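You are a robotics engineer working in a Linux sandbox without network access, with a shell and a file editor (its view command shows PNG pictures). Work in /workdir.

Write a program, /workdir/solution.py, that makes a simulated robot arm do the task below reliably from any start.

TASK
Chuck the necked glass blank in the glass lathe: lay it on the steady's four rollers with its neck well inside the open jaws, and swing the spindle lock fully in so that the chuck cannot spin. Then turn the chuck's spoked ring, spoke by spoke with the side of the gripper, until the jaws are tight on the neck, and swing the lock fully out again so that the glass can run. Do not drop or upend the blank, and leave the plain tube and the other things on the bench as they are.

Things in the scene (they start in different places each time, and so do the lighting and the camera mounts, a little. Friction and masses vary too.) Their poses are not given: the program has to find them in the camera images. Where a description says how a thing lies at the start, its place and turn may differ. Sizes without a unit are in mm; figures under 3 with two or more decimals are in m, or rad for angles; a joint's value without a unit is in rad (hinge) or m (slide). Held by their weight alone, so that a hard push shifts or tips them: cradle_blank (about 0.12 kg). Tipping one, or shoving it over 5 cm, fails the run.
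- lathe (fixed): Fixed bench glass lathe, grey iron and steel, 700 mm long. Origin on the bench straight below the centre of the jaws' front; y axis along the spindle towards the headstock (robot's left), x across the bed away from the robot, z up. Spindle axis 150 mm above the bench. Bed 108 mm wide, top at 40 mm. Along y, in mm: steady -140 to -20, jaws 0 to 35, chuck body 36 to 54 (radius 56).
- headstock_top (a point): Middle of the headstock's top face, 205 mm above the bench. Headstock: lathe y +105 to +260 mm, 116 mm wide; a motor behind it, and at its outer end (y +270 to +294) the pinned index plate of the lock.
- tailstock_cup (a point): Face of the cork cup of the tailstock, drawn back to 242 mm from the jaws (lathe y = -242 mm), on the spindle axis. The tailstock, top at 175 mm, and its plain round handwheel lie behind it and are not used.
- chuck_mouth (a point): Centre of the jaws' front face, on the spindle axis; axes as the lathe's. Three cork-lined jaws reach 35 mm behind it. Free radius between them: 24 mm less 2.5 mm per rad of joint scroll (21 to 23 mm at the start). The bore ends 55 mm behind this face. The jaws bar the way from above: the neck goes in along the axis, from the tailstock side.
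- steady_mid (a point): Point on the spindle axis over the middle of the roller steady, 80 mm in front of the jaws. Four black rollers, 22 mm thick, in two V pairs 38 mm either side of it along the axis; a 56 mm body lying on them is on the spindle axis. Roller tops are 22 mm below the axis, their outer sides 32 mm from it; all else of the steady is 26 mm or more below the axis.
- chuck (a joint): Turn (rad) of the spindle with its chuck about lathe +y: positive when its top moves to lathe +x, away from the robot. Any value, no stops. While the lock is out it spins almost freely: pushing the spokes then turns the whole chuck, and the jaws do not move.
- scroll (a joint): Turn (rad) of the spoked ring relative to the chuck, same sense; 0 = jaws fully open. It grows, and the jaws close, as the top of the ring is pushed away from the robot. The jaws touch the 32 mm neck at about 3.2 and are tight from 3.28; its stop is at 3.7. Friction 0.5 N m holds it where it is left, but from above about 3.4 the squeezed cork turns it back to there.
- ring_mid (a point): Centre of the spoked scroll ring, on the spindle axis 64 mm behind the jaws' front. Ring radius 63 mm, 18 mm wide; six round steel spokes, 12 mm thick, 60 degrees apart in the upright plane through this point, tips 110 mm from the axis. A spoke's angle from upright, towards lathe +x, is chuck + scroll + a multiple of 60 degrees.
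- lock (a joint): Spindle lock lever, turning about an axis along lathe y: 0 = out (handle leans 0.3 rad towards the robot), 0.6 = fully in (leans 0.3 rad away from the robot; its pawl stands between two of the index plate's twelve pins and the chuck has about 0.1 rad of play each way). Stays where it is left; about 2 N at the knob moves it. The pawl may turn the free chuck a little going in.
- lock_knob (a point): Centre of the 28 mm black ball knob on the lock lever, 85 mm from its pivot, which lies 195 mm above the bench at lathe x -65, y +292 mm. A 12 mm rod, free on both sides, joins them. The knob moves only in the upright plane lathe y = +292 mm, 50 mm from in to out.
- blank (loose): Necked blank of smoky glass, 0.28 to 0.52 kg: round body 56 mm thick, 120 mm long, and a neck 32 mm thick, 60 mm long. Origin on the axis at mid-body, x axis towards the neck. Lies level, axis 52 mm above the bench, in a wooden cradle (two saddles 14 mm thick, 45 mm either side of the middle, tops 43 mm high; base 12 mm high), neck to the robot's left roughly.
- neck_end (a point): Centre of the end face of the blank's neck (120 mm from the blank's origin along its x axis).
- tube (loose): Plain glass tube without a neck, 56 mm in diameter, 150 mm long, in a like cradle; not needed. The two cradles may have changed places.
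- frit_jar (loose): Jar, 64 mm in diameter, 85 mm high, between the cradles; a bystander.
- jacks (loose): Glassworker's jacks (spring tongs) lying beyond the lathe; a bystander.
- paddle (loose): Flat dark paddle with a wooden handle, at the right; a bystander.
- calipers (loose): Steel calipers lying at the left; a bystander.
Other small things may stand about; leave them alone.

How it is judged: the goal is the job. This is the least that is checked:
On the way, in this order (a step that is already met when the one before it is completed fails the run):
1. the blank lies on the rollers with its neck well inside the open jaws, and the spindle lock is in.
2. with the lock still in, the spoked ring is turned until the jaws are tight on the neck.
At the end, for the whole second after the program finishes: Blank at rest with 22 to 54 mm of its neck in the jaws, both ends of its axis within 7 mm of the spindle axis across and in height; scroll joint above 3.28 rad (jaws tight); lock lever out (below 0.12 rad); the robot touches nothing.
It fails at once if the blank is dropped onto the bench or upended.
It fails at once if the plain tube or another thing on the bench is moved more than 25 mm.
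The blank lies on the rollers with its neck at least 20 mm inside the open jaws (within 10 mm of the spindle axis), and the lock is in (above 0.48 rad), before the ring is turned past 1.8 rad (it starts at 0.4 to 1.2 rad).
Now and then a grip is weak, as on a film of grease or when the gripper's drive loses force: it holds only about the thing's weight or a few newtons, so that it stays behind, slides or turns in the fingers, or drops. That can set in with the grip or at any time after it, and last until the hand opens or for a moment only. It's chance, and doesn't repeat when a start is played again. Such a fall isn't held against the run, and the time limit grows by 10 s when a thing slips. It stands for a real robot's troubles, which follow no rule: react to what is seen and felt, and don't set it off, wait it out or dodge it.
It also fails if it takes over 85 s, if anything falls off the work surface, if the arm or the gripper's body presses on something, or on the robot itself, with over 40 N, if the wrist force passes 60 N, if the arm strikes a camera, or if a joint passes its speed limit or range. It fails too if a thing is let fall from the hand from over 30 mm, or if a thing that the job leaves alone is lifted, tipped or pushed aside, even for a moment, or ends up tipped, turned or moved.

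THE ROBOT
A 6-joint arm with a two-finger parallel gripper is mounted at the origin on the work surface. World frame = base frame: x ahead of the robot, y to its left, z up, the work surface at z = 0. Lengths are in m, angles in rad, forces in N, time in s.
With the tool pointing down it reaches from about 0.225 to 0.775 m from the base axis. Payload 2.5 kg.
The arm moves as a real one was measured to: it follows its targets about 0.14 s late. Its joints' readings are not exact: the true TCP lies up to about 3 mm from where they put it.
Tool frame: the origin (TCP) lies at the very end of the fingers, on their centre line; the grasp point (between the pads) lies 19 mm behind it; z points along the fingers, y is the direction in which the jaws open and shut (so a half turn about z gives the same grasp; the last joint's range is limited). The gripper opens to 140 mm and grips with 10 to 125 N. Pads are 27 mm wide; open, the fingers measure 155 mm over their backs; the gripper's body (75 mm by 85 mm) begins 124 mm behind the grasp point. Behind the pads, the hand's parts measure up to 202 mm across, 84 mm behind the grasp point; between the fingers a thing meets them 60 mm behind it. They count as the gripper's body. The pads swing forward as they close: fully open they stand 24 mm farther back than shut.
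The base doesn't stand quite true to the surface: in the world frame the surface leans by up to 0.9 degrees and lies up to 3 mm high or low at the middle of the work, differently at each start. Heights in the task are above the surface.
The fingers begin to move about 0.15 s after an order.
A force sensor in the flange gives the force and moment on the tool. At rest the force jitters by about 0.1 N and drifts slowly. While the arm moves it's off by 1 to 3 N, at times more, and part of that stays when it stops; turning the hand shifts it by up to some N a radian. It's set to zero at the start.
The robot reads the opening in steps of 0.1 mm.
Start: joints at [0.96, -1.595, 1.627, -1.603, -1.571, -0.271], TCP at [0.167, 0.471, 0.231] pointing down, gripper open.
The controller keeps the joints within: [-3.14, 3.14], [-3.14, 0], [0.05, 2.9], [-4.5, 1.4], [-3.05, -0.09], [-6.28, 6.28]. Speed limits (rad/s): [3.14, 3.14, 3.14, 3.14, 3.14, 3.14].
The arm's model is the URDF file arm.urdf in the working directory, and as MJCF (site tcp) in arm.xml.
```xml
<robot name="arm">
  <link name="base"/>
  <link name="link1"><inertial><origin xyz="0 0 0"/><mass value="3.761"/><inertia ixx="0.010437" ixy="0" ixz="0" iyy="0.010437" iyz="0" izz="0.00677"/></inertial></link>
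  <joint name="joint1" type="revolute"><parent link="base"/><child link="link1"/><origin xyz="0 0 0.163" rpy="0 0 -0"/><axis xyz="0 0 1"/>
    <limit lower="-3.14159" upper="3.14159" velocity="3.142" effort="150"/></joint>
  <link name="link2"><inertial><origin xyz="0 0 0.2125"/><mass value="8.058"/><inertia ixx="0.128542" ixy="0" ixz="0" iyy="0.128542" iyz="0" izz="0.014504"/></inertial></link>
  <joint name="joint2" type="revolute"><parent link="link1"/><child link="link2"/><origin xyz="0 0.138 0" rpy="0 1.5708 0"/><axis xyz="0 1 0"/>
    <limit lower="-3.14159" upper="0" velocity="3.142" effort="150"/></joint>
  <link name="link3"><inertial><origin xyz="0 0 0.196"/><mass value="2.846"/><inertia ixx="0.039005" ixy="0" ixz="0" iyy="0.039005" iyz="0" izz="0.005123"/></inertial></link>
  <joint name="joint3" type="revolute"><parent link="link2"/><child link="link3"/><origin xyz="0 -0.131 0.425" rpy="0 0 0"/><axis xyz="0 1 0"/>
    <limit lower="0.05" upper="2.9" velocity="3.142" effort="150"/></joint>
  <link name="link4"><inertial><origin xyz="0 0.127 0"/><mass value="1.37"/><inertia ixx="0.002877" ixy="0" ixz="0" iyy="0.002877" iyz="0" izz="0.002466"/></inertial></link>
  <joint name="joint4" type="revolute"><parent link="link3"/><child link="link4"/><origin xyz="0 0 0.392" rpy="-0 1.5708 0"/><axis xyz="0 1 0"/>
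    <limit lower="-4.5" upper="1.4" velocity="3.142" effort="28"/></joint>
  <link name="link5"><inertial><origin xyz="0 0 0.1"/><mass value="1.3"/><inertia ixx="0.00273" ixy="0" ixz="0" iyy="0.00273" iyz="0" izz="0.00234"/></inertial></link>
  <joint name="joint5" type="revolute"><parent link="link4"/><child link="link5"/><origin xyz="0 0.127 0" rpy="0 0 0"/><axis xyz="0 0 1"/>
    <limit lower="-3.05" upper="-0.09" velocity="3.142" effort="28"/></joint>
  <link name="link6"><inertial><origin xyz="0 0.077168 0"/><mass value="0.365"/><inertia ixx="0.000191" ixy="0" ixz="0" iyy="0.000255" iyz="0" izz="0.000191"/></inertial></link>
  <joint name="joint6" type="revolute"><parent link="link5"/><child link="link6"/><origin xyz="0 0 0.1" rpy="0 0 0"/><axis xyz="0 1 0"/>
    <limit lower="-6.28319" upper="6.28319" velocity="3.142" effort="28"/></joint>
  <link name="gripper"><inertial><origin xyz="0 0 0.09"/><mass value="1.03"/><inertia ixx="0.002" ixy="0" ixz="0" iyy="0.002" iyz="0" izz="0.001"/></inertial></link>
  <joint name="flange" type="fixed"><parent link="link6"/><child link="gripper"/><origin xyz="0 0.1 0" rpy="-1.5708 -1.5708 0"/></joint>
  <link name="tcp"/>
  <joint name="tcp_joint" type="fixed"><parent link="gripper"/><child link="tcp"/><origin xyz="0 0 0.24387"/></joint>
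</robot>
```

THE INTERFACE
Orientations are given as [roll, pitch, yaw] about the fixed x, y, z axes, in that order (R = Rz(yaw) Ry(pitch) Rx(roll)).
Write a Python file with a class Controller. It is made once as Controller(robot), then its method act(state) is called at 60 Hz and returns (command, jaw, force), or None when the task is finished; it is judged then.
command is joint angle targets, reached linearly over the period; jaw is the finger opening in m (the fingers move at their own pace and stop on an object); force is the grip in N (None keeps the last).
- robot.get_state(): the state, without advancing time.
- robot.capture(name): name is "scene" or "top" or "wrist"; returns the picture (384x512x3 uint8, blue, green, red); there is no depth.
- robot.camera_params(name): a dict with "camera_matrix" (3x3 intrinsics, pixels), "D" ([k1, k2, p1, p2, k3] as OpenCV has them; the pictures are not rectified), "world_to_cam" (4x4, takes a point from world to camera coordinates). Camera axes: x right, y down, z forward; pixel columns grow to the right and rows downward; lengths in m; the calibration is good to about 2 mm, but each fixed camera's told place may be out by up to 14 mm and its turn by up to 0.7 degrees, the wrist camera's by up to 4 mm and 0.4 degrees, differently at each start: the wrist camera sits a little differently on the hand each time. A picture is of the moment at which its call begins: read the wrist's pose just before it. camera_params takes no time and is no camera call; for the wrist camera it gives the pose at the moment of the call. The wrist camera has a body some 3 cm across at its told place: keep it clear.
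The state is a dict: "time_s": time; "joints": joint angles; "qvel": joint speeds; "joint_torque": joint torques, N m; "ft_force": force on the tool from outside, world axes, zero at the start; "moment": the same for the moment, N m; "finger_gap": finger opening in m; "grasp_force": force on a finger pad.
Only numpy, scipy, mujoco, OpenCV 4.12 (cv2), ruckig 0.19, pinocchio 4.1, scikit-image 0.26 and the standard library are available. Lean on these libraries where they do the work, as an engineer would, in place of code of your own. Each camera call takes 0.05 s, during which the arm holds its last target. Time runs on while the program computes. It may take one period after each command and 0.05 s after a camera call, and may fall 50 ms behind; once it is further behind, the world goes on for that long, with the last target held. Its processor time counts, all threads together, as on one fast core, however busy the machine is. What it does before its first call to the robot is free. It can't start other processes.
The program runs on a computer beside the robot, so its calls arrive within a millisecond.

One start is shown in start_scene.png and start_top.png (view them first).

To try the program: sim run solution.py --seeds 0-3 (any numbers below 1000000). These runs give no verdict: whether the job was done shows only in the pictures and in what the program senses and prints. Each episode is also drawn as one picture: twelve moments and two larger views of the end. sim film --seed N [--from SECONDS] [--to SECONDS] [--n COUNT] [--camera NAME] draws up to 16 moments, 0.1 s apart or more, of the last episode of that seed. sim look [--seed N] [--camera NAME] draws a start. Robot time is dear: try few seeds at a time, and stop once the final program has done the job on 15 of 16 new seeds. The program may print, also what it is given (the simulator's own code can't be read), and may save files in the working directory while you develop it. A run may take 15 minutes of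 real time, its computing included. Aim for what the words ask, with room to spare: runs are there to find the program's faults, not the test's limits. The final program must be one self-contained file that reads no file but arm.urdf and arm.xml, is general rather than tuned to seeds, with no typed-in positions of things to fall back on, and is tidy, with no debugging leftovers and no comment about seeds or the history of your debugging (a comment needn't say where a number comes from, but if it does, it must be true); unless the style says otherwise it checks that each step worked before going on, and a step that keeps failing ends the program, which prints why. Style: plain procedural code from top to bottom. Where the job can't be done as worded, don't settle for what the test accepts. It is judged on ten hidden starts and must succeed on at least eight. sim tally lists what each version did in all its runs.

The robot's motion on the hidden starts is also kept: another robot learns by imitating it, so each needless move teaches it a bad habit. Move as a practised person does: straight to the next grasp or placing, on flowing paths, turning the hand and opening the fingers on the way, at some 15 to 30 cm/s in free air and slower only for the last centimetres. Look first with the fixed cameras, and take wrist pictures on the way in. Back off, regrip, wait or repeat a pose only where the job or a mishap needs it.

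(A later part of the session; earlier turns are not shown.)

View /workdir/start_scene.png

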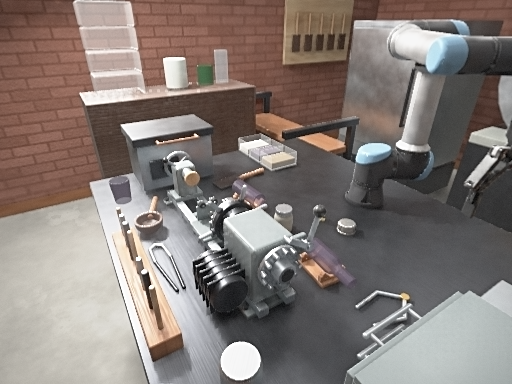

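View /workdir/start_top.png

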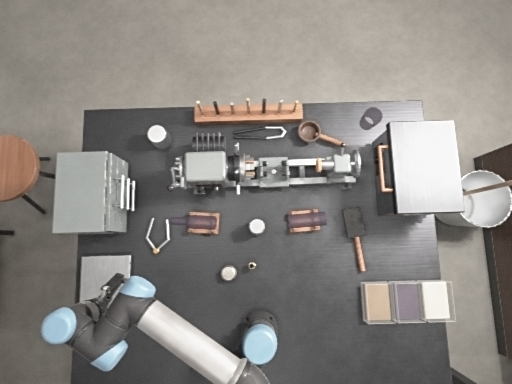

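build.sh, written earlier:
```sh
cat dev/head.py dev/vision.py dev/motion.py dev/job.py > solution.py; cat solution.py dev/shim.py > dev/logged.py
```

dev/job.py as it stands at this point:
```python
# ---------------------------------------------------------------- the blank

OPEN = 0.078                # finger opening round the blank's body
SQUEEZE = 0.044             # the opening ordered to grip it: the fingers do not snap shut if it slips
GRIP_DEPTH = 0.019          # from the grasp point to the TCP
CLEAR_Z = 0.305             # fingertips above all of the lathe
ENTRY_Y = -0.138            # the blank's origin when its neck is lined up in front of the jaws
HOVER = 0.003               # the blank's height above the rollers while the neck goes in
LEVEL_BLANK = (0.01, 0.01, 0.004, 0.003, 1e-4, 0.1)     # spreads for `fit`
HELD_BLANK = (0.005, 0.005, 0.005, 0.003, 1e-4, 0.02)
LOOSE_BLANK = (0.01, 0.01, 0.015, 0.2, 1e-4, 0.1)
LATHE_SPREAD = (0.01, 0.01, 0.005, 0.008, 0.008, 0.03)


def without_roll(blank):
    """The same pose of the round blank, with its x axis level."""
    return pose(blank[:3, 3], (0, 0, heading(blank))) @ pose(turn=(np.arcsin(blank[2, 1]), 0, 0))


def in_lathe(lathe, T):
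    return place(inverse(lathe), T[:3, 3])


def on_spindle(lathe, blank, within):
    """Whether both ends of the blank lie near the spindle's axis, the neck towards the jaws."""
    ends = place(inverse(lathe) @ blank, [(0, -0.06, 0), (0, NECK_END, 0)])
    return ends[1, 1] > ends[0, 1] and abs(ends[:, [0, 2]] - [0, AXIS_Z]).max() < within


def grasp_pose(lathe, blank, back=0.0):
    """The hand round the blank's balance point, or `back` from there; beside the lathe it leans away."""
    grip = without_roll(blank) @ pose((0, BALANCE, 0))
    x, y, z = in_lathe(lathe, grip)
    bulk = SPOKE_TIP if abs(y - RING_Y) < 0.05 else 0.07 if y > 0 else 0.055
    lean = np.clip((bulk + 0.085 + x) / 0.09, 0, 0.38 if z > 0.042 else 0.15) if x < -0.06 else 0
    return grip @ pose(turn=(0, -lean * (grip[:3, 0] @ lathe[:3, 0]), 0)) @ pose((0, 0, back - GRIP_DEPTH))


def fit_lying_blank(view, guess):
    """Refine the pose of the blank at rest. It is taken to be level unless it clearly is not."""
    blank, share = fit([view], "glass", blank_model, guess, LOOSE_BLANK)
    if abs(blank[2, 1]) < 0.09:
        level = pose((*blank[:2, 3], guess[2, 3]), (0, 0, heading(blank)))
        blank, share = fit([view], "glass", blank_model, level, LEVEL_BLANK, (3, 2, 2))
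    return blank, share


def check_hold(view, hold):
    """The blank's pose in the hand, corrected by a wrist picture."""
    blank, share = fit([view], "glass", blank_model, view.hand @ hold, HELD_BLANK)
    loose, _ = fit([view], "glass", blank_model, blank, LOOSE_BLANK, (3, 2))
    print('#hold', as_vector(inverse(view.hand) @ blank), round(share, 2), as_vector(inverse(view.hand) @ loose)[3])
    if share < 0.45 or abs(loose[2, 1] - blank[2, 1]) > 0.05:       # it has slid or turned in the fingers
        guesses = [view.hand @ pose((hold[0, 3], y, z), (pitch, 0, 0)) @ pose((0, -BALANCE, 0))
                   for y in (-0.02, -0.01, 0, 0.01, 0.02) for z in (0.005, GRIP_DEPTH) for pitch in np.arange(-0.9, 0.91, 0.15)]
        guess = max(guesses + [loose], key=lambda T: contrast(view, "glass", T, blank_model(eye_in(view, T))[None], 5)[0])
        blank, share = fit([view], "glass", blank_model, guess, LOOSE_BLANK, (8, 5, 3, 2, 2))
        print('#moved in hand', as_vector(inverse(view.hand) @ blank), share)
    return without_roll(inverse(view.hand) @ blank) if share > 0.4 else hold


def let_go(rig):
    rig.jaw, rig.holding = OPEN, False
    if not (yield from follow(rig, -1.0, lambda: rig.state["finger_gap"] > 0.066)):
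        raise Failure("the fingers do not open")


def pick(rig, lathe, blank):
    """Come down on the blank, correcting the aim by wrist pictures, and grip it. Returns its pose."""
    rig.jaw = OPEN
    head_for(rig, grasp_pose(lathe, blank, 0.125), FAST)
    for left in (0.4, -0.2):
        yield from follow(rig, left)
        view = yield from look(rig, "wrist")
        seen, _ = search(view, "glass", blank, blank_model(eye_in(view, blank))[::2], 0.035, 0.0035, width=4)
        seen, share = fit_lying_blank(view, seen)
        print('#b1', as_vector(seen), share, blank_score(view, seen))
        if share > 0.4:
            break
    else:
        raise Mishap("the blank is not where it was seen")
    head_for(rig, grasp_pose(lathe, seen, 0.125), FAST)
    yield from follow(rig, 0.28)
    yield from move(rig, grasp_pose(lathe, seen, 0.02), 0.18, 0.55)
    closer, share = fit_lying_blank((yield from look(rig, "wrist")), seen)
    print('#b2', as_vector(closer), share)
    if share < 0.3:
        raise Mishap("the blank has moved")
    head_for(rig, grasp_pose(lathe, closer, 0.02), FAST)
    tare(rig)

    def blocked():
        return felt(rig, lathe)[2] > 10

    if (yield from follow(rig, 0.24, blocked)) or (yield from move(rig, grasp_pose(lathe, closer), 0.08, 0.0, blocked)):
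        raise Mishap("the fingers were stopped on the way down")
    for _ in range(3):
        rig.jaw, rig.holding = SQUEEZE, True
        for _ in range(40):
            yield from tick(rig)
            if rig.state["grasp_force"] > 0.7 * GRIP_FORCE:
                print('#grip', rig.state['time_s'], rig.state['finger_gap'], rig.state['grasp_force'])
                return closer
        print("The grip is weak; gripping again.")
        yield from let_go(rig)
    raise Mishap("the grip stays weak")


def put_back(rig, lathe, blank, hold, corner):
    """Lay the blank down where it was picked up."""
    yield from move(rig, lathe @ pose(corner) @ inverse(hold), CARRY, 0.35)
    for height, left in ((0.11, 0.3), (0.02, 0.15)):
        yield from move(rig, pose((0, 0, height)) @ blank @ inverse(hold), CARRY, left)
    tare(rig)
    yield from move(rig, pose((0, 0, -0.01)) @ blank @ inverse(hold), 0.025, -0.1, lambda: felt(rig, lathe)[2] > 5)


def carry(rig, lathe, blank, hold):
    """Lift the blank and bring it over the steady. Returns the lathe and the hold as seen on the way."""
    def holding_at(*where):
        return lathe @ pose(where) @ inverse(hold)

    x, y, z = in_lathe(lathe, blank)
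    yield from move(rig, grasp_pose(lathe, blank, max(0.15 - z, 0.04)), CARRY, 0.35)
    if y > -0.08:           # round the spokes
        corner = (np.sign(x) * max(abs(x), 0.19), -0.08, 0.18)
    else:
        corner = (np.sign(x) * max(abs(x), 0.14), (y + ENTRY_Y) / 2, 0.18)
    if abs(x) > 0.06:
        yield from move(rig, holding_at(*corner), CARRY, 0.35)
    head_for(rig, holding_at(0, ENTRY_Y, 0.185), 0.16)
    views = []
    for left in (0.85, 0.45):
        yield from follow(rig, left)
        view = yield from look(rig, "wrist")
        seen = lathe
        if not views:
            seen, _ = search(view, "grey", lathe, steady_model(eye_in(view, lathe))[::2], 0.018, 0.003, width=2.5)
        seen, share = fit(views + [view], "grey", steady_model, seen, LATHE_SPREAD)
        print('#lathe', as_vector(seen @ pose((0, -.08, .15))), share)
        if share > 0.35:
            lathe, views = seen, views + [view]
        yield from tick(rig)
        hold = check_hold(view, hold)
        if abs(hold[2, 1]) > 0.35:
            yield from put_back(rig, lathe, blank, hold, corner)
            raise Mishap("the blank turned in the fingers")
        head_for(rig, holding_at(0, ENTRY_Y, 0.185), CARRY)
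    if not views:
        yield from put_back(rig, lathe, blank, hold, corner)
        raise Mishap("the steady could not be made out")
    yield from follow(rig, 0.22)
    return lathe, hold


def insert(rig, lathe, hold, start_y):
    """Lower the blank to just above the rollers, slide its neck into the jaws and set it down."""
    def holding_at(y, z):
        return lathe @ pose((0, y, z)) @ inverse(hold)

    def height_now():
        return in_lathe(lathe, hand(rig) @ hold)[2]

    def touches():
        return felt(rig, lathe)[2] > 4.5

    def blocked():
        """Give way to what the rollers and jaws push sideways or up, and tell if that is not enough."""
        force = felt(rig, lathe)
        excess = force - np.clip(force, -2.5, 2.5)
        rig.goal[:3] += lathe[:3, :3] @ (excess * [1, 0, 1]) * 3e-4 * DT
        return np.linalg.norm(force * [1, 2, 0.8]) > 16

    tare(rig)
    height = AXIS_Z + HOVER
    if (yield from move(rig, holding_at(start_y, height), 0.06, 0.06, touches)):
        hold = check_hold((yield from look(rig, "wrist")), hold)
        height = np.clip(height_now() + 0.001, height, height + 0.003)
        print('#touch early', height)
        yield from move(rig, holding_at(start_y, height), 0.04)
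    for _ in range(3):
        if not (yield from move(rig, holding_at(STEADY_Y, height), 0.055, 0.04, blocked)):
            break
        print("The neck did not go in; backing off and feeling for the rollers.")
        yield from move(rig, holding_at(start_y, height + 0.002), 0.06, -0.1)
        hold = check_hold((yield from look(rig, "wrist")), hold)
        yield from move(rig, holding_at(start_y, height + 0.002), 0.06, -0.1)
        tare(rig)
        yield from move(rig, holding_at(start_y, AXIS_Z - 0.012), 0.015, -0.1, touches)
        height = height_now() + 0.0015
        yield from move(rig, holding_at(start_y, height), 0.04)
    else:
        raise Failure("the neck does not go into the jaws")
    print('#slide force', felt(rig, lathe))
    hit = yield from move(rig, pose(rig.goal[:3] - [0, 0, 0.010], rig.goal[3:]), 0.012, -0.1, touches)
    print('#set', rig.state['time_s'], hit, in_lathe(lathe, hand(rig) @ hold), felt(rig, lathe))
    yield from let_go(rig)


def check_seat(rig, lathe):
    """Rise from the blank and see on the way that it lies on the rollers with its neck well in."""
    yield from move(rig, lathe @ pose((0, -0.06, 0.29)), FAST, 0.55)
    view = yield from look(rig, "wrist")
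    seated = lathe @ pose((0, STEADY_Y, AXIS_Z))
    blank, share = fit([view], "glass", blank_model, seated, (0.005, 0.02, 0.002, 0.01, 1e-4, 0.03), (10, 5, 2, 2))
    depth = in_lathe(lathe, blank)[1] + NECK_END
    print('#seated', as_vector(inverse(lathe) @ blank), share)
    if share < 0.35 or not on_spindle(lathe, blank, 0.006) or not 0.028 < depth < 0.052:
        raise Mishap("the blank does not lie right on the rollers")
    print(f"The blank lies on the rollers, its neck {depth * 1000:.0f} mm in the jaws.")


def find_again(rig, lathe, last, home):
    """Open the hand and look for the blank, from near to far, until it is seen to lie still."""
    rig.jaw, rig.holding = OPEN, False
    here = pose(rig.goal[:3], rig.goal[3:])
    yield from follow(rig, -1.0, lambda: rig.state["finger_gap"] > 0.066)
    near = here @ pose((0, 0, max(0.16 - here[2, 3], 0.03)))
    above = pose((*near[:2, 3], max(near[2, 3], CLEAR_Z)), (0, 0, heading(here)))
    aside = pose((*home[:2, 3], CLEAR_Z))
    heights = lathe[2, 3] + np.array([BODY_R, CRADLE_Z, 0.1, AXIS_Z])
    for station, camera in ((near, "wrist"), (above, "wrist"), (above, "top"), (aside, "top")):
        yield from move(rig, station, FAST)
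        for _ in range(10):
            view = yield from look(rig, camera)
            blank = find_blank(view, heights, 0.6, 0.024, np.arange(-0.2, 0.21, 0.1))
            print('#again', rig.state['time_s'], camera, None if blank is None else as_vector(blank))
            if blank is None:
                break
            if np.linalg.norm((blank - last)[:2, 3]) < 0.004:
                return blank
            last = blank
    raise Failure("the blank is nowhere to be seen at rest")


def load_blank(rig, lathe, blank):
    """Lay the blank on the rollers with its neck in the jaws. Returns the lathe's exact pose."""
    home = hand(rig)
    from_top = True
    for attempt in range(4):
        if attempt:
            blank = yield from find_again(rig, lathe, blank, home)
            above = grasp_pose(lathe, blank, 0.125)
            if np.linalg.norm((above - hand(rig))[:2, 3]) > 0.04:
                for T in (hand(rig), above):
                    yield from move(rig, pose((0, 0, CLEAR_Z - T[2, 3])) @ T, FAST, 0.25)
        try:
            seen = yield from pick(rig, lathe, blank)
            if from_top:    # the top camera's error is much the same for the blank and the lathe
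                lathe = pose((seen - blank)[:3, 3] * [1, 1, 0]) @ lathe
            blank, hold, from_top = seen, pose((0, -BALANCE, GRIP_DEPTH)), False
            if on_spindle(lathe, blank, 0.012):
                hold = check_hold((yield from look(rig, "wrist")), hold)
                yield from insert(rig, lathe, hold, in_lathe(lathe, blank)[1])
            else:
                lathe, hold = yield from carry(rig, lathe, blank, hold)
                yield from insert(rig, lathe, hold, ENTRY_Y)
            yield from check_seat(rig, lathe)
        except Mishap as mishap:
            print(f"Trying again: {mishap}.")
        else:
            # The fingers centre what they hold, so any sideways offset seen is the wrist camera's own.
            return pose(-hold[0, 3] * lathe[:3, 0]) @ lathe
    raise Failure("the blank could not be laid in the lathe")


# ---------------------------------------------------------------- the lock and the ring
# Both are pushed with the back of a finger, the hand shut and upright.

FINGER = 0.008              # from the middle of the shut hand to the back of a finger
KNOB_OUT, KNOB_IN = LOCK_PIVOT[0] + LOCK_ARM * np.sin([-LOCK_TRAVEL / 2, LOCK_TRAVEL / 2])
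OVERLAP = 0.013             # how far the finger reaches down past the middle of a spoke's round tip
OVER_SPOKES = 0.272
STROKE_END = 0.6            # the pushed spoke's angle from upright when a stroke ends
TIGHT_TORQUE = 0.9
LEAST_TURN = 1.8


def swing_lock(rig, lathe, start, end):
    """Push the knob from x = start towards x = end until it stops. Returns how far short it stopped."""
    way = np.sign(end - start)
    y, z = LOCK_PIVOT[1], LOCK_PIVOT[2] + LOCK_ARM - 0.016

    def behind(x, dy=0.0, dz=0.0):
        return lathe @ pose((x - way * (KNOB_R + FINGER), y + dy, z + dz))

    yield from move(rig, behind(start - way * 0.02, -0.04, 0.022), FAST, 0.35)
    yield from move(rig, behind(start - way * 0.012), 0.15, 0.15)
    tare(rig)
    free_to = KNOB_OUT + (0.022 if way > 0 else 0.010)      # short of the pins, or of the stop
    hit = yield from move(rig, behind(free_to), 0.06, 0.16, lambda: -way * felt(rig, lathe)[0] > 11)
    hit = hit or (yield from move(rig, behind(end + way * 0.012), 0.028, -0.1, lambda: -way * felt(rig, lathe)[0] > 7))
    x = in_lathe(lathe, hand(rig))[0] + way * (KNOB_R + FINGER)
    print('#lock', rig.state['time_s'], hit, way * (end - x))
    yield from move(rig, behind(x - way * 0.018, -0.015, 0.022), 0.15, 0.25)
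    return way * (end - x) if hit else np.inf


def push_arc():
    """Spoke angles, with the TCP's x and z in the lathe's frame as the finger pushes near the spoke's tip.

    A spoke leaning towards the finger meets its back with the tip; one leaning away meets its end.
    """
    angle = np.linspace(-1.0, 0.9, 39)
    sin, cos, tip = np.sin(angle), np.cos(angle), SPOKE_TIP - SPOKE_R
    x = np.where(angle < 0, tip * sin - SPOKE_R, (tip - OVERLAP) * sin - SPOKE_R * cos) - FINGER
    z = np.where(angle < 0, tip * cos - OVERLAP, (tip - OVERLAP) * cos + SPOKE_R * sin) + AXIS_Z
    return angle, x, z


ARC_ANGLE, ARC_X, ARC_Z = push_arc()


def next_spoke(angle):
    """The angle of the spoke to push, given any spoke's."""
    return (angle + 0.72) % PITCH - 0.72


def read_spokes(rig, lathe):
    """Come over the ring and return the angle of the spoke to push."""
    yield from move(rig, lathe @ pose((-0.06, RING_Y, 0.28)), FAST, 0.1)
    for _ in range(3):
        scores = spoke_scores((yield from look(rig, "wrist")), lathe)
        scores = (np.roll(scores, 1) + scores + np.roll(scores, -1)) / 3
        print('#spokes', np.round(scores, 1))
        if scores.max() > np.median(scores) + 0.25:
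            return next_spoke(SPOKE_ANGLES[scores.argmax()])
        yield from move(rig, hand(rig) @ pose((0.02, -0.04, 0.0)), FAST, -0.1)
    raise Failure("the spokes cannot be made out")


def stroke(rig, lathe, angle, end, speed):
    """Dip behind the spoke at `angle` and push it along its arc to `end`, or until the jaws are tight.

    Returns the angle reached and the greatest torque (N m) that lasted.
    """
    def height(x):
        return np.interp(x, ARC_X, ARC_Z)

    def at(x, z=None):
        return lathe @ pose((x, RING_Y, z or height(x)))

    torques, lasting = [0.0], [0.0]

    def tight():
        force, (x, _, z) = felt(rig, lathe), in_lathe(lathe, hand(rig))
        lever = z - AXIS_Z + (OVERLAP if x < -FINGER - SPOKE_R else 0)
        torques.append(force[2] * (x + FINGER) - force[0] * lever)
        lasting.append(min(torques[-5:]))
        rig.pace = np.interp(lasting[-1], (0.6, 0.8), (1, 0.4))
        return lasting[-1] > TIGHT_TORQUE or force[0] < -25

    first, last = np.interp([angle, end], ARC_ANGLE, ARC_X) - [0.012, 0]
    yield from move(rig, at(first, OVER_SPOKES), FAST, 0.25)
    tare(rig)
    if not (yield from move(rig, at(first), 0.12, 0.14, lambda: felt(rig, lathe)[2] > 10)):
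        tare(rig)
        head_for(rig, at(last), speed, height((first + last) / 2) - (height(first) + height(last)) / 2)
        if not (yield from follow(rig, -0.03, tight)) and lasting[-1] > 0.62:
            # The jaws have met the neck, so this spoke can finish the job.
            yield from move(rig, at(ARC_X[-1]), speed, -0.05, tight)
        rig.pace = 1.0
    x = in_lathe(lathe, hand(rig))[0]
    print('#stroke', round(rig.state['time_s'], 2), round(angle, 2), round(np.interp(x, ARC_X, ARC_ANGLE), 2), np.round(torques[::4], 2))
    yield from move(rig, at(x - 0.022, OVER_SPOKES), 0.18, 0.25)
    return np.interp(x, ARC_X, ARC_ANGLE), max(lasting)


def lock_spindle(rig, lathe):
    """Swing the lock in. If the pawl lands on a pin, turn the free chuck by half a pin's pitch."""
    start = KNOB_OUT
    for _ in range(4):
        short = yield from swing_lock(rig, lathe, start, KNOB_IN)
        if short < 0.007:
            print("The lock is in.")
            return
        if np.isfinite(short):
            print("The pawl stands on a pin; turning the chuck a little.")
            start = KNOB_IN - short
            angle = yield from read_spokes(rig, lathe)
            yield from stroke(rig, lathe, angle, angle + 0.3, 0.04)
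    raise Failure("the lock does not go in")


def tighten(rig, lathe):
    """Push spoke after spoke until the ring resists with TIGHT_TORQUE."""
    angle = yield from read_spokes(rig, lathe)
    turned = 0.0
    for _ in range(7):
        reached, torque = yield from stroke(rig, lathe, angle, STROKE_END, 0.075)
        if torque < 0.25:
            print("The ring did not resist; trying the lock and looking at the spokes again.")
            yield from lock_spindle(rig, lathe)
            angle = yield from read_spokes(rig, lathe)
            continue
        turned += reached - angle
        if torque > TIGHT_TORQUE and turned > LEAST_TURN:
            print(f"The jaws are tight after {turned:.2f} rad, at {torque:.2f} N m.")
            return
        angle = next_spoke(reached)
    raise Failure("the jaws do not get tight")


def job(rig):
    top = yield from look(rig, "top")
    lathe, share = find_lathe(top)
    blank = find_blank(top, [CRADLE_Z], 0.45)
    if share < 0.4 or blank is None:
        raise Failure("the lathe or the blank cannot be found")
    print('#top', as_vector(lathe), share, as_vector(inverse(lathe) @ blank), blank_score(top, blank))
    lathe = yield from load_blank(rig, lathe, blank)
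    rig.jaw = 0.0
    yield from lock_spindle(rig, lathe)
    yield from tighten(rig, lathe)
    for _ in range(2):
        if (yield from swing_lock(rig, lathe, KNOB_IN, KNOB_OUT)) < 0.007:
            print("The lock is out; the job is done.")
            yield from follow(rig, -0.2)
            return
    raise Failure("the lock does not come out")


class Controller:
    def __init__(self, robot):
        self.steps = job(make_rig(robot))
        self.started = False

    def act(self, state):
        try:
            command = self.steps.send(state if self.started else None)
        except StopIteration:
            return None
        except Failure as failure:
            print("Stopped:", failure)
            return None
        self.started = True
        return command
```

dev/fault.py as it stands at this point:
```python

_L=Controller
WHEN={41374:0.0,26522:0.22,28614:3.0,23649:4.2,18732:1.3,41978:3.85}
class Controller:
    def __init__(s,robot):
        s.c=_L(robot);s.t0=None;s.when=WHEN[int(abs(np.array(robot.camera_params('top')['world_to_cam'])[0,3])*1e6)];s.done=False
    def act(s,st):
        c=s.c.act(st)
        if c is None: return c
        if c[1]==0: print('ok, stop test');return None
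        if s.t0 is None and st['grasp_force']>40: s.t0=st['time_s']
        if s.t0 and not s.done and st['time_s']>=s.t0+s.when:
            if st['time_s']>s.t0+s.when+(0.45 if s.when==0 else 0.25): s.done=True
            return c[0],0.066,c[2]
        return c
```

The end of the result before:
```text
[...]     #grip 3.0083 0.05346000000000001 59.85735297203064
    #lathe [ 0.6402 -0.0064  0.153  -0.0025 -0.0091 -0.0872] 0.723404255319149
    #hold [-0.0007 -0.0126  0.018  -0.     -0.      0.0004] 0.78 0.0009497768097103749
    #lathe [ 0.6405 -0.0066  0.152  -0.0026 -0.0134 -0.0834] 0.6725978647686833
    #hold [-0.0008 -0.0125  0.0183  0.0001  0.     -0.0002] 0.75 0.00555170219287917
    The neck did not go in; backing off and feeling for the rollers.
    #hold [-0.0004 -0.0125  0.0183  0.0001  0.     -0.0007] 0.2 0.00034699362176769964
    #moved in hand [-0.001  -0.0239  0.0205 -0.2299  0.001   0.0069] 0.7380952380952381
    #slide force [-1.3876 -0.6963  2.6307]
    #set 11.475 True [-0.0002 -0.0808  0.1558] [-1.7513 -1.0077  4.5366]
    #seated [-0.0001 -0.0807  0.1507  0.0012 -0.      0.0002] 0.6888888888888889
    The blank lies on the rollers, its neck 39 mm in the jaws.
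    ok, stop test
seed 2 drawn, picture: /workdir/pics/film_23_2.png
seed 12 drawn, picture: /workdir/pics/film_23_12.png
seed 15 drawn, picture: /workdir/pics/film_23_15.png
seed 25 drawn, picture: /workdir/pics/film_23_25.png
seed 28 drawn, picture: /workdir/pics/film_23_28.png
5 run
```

```bash
cd /workdir; sim film --seed 25 --from 4.7 --to 6.3 --n 12 --camera wrist; python3 dev/plot.py 23649 6 13
```

View /workdir/pics/part_2_25.png

View /tmp/p.png

```text
picture: /workdir/pics/part_2_25.png
```

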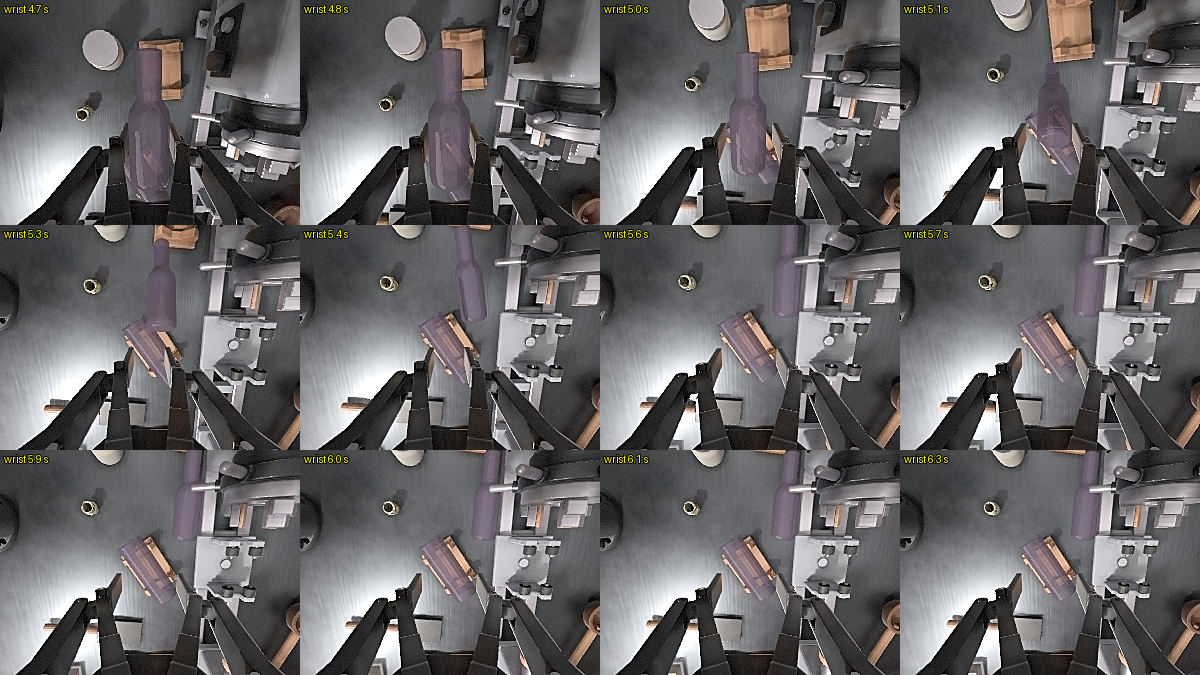

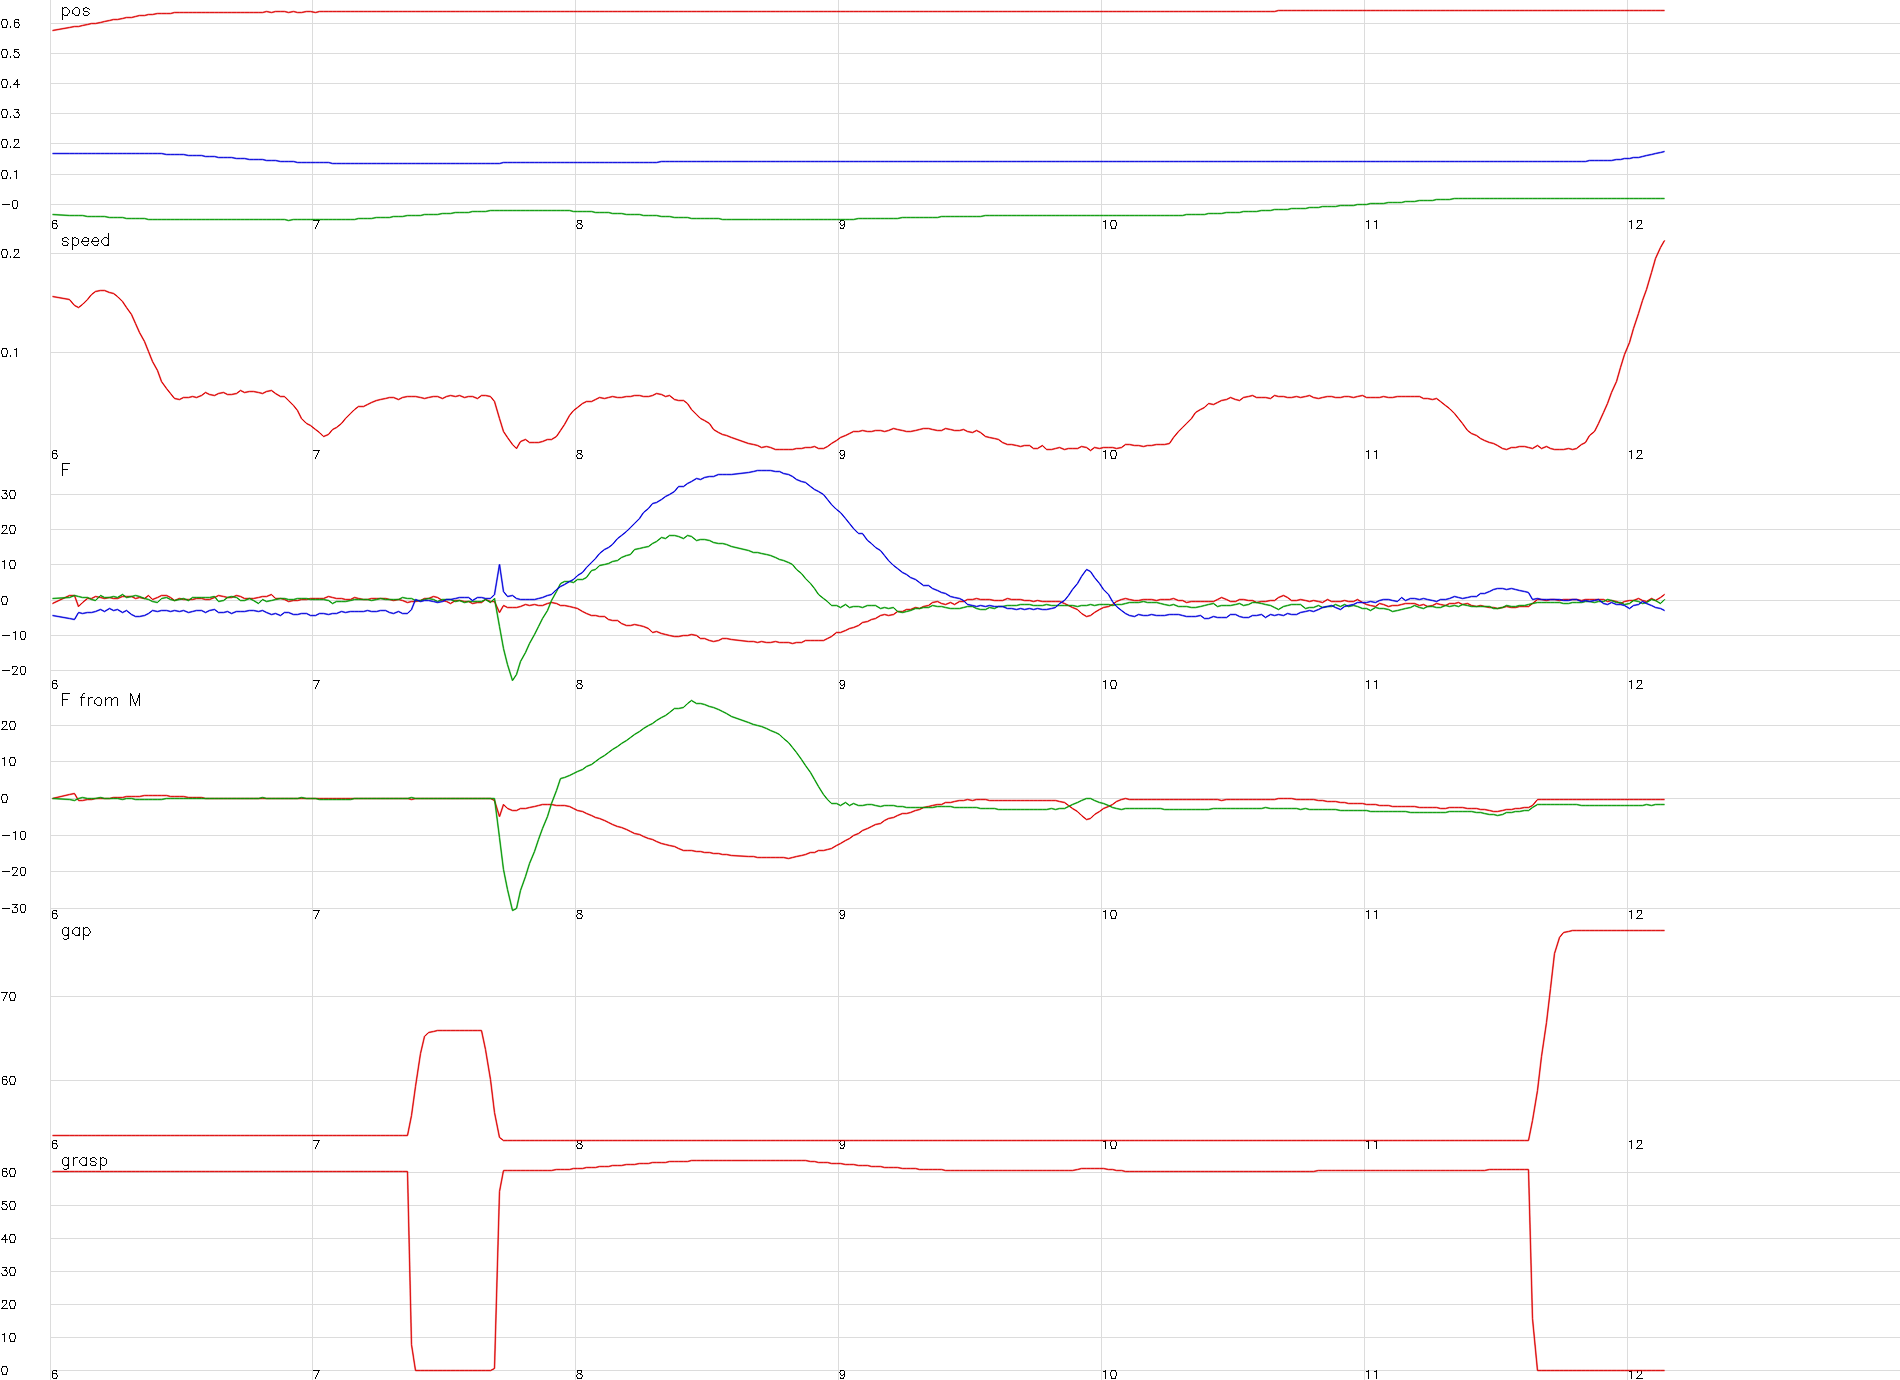

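```bash
cd /workdir; python3 - <<'E'
s=open('dev/job.py').read()
a=s.index("def grasp_pose");b=s.index("def fit_lying")
s=s[:a]+'''def lean_needed(lathe, blank):
    """How far (rad) the hand must lean to keep its links clear of the lathe while it grips the blank."""
    x, y, _ = in_lathe(lathe, blank @ pose((0, BALANCE, 0)))
    bulk = SPOKE_TIP if abs(y - RING_Y) < 0.05 else 0.07 if y > 0 else 0.055
    return max(bulk + 0.085 - abs(x), 0) / 0.09 if abs(x) > 0.06 else 0.0


def on_bench(lathe, blank):
    return in_lathe(lathe, blank)[2] < (BODY_R + CRADLE_Z) / 2


def grasp_pose(lathe, blank, back=0.0):
    """The hand round the blank's balance point, or `back` from there, leaning away from the lathe."""
    grip = without_roll(blank) @ pose((0, BALANCE, 0))
    lean = min(lean_needed(lathe, blank), 0.22 if on_bench(lathe, blank) else 0.38)
    lean *= np.sign(in_lathe(lathe, grip)[0]) * (grip[:3, 0] @ lathe[:3, 0])
    return grip @ pose(turn=(0, lean, 0)) @ pose((0, 0, back - GRIP_DEPTH))


'''+s[b:]
s=s.replace('''            above = grasp_pose(lathe, blank, 0.125)
''','''            if on_bench(lathe, blank) and lean_needed(lathe, blank) > 0.38:
                raise Failure("the blank has rolled against the lathe, where the hand cannot get round it")
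            above = grasp_pose(lathe, blank, 0.125)
''')
s=s.replace("        return felt(rig, lathe)[2] > 10\n\n    if (yield from follow","        return np.linalg.norm(felt(rig, lathe)) > 10\n\n    if (yield from follow")
s=s.replace('''        yield from move(rig, holding_at(start_y, height + 0.002), 0.06, -0.1)
        hold = check_hold((yield from look(rig, "wrist")), hold)
        yield from move(rig, holding_at(start_y, height + 0.002), 0.06, -0.1)
''','''        hold = check_hold((yield from look(rig, "wrist")), hold)
        yield from move(rig, holding_at(start_y, height + 0.002), 0.04, -0.1, give_way)
''')
s=s.replace('''    def blocked():
        """Give way to what the rollers and jaws push sideways or up, and tell if that is not enough."""
        force = felt(rig, lathe)
        excess = force - np.clip(force, -2.5, 2.5)
        rig.goal[:3] += lathe[:3, :3] @ (excess * [1, 0, 1]) * 3e-4 * DT
        return np.linalg.norm(force * [1, 2, 0.8]) > 16
''','''    def give_way():
        """Yield to what the rollers and jaws push sideways, up or down."""
        force = felt(rig, lathe)
        excess = force - np.clip(force, -2.5, 2.5)
        rig.goal[:3] += lathe[:3, :3] @ (excess * [1, 0, 1]) * 3e-4 * DT

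    def blocked():
        give_way()
        return np.linalg.norm(felt(rig, lathe) * [1, 2, 0.8]) > 16
''')
open('dev/job.py','w').write(s)
E
cat > dev/fault.py <<'E'

_L=Controller
WHEN={41374:(1.2,.25,.066),26522:(3.1,.25,.066),28614:(1.0,.25,.066),23649:(4.2,.25,.066),41978:(4.3,1.2,.0585),1157:(0.9,.25,.066)}
class Controller:
    def __init__(s,robot):
        s.c=_L(robot);s.t0=None;s.when=WHEN[int(abs(np.array(robot.camera_params('top')['world_to_cam'])[0,3])*1e6)]
    def act(s,st):
        c=s.c.act(st)
        if c is None: return c
        if c[1]==0: print('ok, stop test');return None
        if s.t0 is None and st['grasp_force']>40: s.t0=st['time_s']
        if s.t0 and 0<=st['time_s']-s.t0-s.when[0]<s.when[1]: return c[0],max(c[1],s.when[2]),c[2]
        return c
E
sh dev/build.sh; cat dev/logged.py dev/fault.py > dev/faulty.py; sim run dev/faulty.py --seeds 1,2,12,13,15,28 | grep -v -e '#top' -e '#lathe' -e key | cut -c1-210
```

```text
seed 1: ran (15.47 s, 0.12 s of it while the program computed)
  peaks (forces smoothed over 0.04 s; joint_speed as a share of its limit): {'wrist_N': 10.83, 'joint_speed': 0.27}
  printed:
    #b1 [ 0.4399  0.1815  0.0531  0.     -0.     -0.0435] 0.7419354838709677 0.9915225982666016
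    #b2 [ 0.4397  0.1828  0.0536  0.0001 -0.     -0.043 ] 0.7555555555555555
    #grip 3.2583 0.05319600000000001 60.07535219192505
    Trying again: the blank slipped out of the fingers.
    #again 5.4417 wrist [ 0.4422  0.0603  0.0329  0.0001 -0.      0.0039]
    #again 5.5083 wrist [0.4421 0.0603 0.0333 0.0001 0.     0.0039]
    #b1 [0.4422 0.0597 0.0327 0.0002 0.     0.0015] 0.7444444444444445 0.9633877277374268
    #b2 [0.4421 0.0602 0.0335 0.0003 0.     0.0029] 0.7444444444444445
    #grip 8.725 0.05332800000000001 60.218759179115295
    #hold [-0.002  -0.0125  0.0247  0.0002  0.      0.0016] 0.86 0.05085527826822752
    #moved in hand [-0.0025 -0.0117  0.0181  0.0804  0.0001 -0.0034] 0.7291666666666666
    #hold [-0.0026 -0.0115  0.0183  0.0802 -0.0001 -0.004 ] 0.8 0.07333898751088729
    #slide force [-1.7454 -0.3832  4.0163]
    #set 13.425 True [-0.0003 -0.0807  0.1526] [-2.2482 -0.6196  5.0178]
    #seated [-0.0009 -0.0822  0.1507  0.0037 -0.      0.0003] 0.5666666666666667
    The blank lies on the rollers, its neck 38 mm in the jaws.
    ok, stop test
seed 2: ran (17.82 s, 0.33 s of it while the program computed)
  peaks (forces smoothed over 0.04 s; joint_speed as a share of its limit): {'wrist_N': 33.86, 'joint_speed': 0.49}
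  printed:
    #b1 [ 0.4046  0.1736  0.0505  0.     -0.     -0.2476] 0.8 1.0
    #b2 [ 0.404   0.1757  0.0513  0.0001 -0.     -0.2452] 0.7333333333333333
    #grip 3.2083 0.05346000000000001 59.68112826347351
    Trying again: the blank slipped out of the fingers.
    #again 5.7083 wrist [ 0.3354  0.035   0.0291  0.0001 -0.     -0.5309]
    #again 5.8583 wrist [ 0.3355  0.035   0.0296  0.0001 -0.     -0.5324]
    #b1 [ 0.3339  0.0342  0.0281  0.0001 -0.     -0.5424] 0.5888888888888889 1.0
    #b2 [ 0.3333  0.0345  0.0275  0.0003 -0.0001 -0.5419] 0.7222222222222222
    #grip 9.3333 0.053592 59.215374641498784
    #hold [ 0.001  -0.0128  0.025   0.0002 -0.     -0.0008] 0.81 0.03198133154062679
    #hold [ 0.0016 -0.013   0.026   0.0004 -0.      0.0049] 0.77 0.0450518385818645
    The neck did not go in; backing off and feeling for the rollers.
    #hold [ 0.0013 -0.0132  0.0278  0.0005  0.      0.0047] 0.88 0.03331180370145949
    The neck did not go in; backing off and feeling for the rollers.
    #hold [ 0.0013 -0.0131  0.0268  0.0005  0.      0.0027] 0.81 0.009011413689443174
    #slide force [-4.3825 -3.2446  8.2698]
    #set 15.7833 True [-0.0004 -0.0843  0.1604] [-4.3768 -3.1857  8.2486]
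    #seated [-0.001  -0.082   0.1524 -0.0016  0.     -0.0007] 0.6777777777777778
    The blank lies on the rollers, its neck 38 mm in the jaws.
    ok, stop test
seed 12: stopped at 12.46 s: the force at the wrist passed 60 N (12.46 s, 0.51 s of it while the program computed)
  peaks (forces smoothed over 0.04 s; joint_speed as a share of its limit): {'wrist_N': 61.34, 'joint_speed': 0.29}
  printed:
    #b1 [ 0.4693  0.1903  0.0505 -0.0001  0.     -0.2906] 0.671875 1.0
    #b2 [ 0.4687  0.1914  0.0531 -0.0002  0.     -0.2873] 0.6555555555555556
    #grip 3.2583 0.05319600000000001 60.804011821746826
    #hold [-0.0005 -0.0119  0.0187 -0.0001  0.     -0.0047] 0.63 -0.0031700836306653873
    #hold [ 0.0002 -0.0119  0.0188  0.0001 -0.      0.0013] 0.74 0.0034088012199887194
    #hold [-0.0039 -0.0119  0.0237  0.0003  0.      0.0045] 0.31 0.10821328880205566
    #moved in hand [-0.0045 -0.0156  0.0073  0.1786 -0.0001 -0.0008] 0.7142857142857143
    #touch early 0.153
    Trying again: the blank slipped out of the fingers.
    #again 7.6417 wrist [ 0.5906 -0.1953  0.067   0.     -0.     -0.0933]
    #again 7.8833 wrist [ 0.5913 -0.1967  0.064   0.     -0.     -0.0529]
    #b1 [ 0.5953 -0.1656  0.0777  0.4671 -0.0123 -0.0461] 0.6111111111111112 0.7413704872131348
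    #b2 [ 0.5946 -0.165   0.0797  0.4873 -0.0115 -0.0516] 0.4
    #grip 11.9583 0.05319600000000001 61.610844359840655
seed 13: ran (10.09 s, 0.14 s of it while the program computed)
  peaks (forces smoothed over 0.04 s; joint_speed as a share of its limit): {'wrist_N': 7.22, 'joint_speed': 0.29}
  printed:
    #b1 [ 0.4823  0.143   0.052  -0.      0.     -0.3639] 0.71875 0.9426389694213867
    #b2 [ 0.4816  0.1443  0.0545 -0.0002  0.     -0.359 ] 0.7111111111111111
    #grip 3.5083 0.05319600000000001 60.34884523967776
    #hold [ 0.0024 -0.0123  0.0184 -0.0001  0.     -0.01  ] 0.72 -0.0010843617099795977
    #hold [ 0.0026 -0.0122  0.0185  0.0001 -0.     -0.0088] 0.78 0.008669139665967862
    #slide force [-0.0445  0.1274  0.2491]
    #set 8.075 True [-0.     -0.0814  0.1529] [-0.2041 -0.1277  4.6205]
    #seated [-0.0009 -0.0829  0.1514  0.0007  0.      0.0003] 0.6333333333333333
    The blank lies on the rollers, its neck 37 mm in the jaws.
    ok, stop test
seed 15: ran (8.27 s, 0.33 s of it while the program computed)
  peaks (forces smoothed over 0.04 s; joint_speed as a share of its limit): {'wrist_N': 11.02, 'joint_speed': 0.33}
  printed:
    #b1 [ 0.4542 -0.2051  0.0496 -0.0001 -0.      0.0435] 0.5285714285714286 0.9624076843261719
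    #b2 [ 0.4526 -0.1998  0.0474 -0.     -0.      0.0396] 0.6666666666666666
    #grip 4.4167 0.05332800000000001 59.996745586395264
    #hold [-0.0029 -0.0107  0.0199  0.0002  0.      0.0042] 0.64 0.005685963017122086
    Trying again: the blank slipped out of the fingers.
    #again 6.6833 wrist [ 0.4994 -0.0793  0.0216  0.     -0.     -0.0741]
    #again 6.8583 wrist [ 0.4984 -0.0784  0.018   0.0001 -0.     -0.082 ]
    Stopped: the blank has rolled against the lathe, where the hand cannot get round it
seed 28: ran (14.97 s, 0.15 s of it while the program computed)
  peaks (forces smoothed over 0.04 s; joint_speed as a share of its limit): {'wrist_N': 17.49, 'joint_speed': 0.39}
  printed:
    #b1 [0.4209 0.2417 0.0503 0.     0.     0.4002] 0.78125 1.0
    #b2 [ 0.4195  0.2427  0.0524 -0.     -0.      0.4011] 0.6555555555555556
    #grip 3.0333 0.05346000000000001 59.8503702878952
    #hold [-0.0007 -0.0124  0.0182  0.0001 -0.     -0.0008] 0.74 0.0035548993544126145
    #hold [-0.0006 -0.0124  0.0183  0.0001 -0.      0.0021] 0.76 0.0031690715782327797
    The neck did not go in; backing off and feeling for the rollers.
    #hold [-0.0017 -0.0124  0.0137  0.      0.     -0.0076] 0.29 -0.060790273650353846
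    #moved in hand [-0.0026 -0.0245  0.0207 -0.1532 -0.0032 -0.0212] 0.7857142857142857
    The neck did not go in; backing off and feeling for the rollers.
    #hold [-0.0015 -0.0249  0.0236 -0.153   0.003  -0.004 ] 0.69 -0.14300959659455256
    The neck did not go in; backing off and feeling for the rollers.
    #hold [-0.001  -0.0249  0.0237 -0.153   0.0006  0.0003] 0.71 -0.1417314016351088
    Stopped: the neck does not go into the jaws
seed 1 drawn, picture: /workdir/pics/film_29_1.png
seed 2 drawn, picture: /workdir/pics/film_29_2.png
seed 12 drawn, picture: /workdir/pics/film_29_12.png
seed 13 drawn, picture: /workdir/pics/film_29_13.png
seed 15 drawn, picture: /workdir/pics/film_29_15.png
seed 28 drawn, picture: /workdir/pics/film_29_28.png
6 run
```

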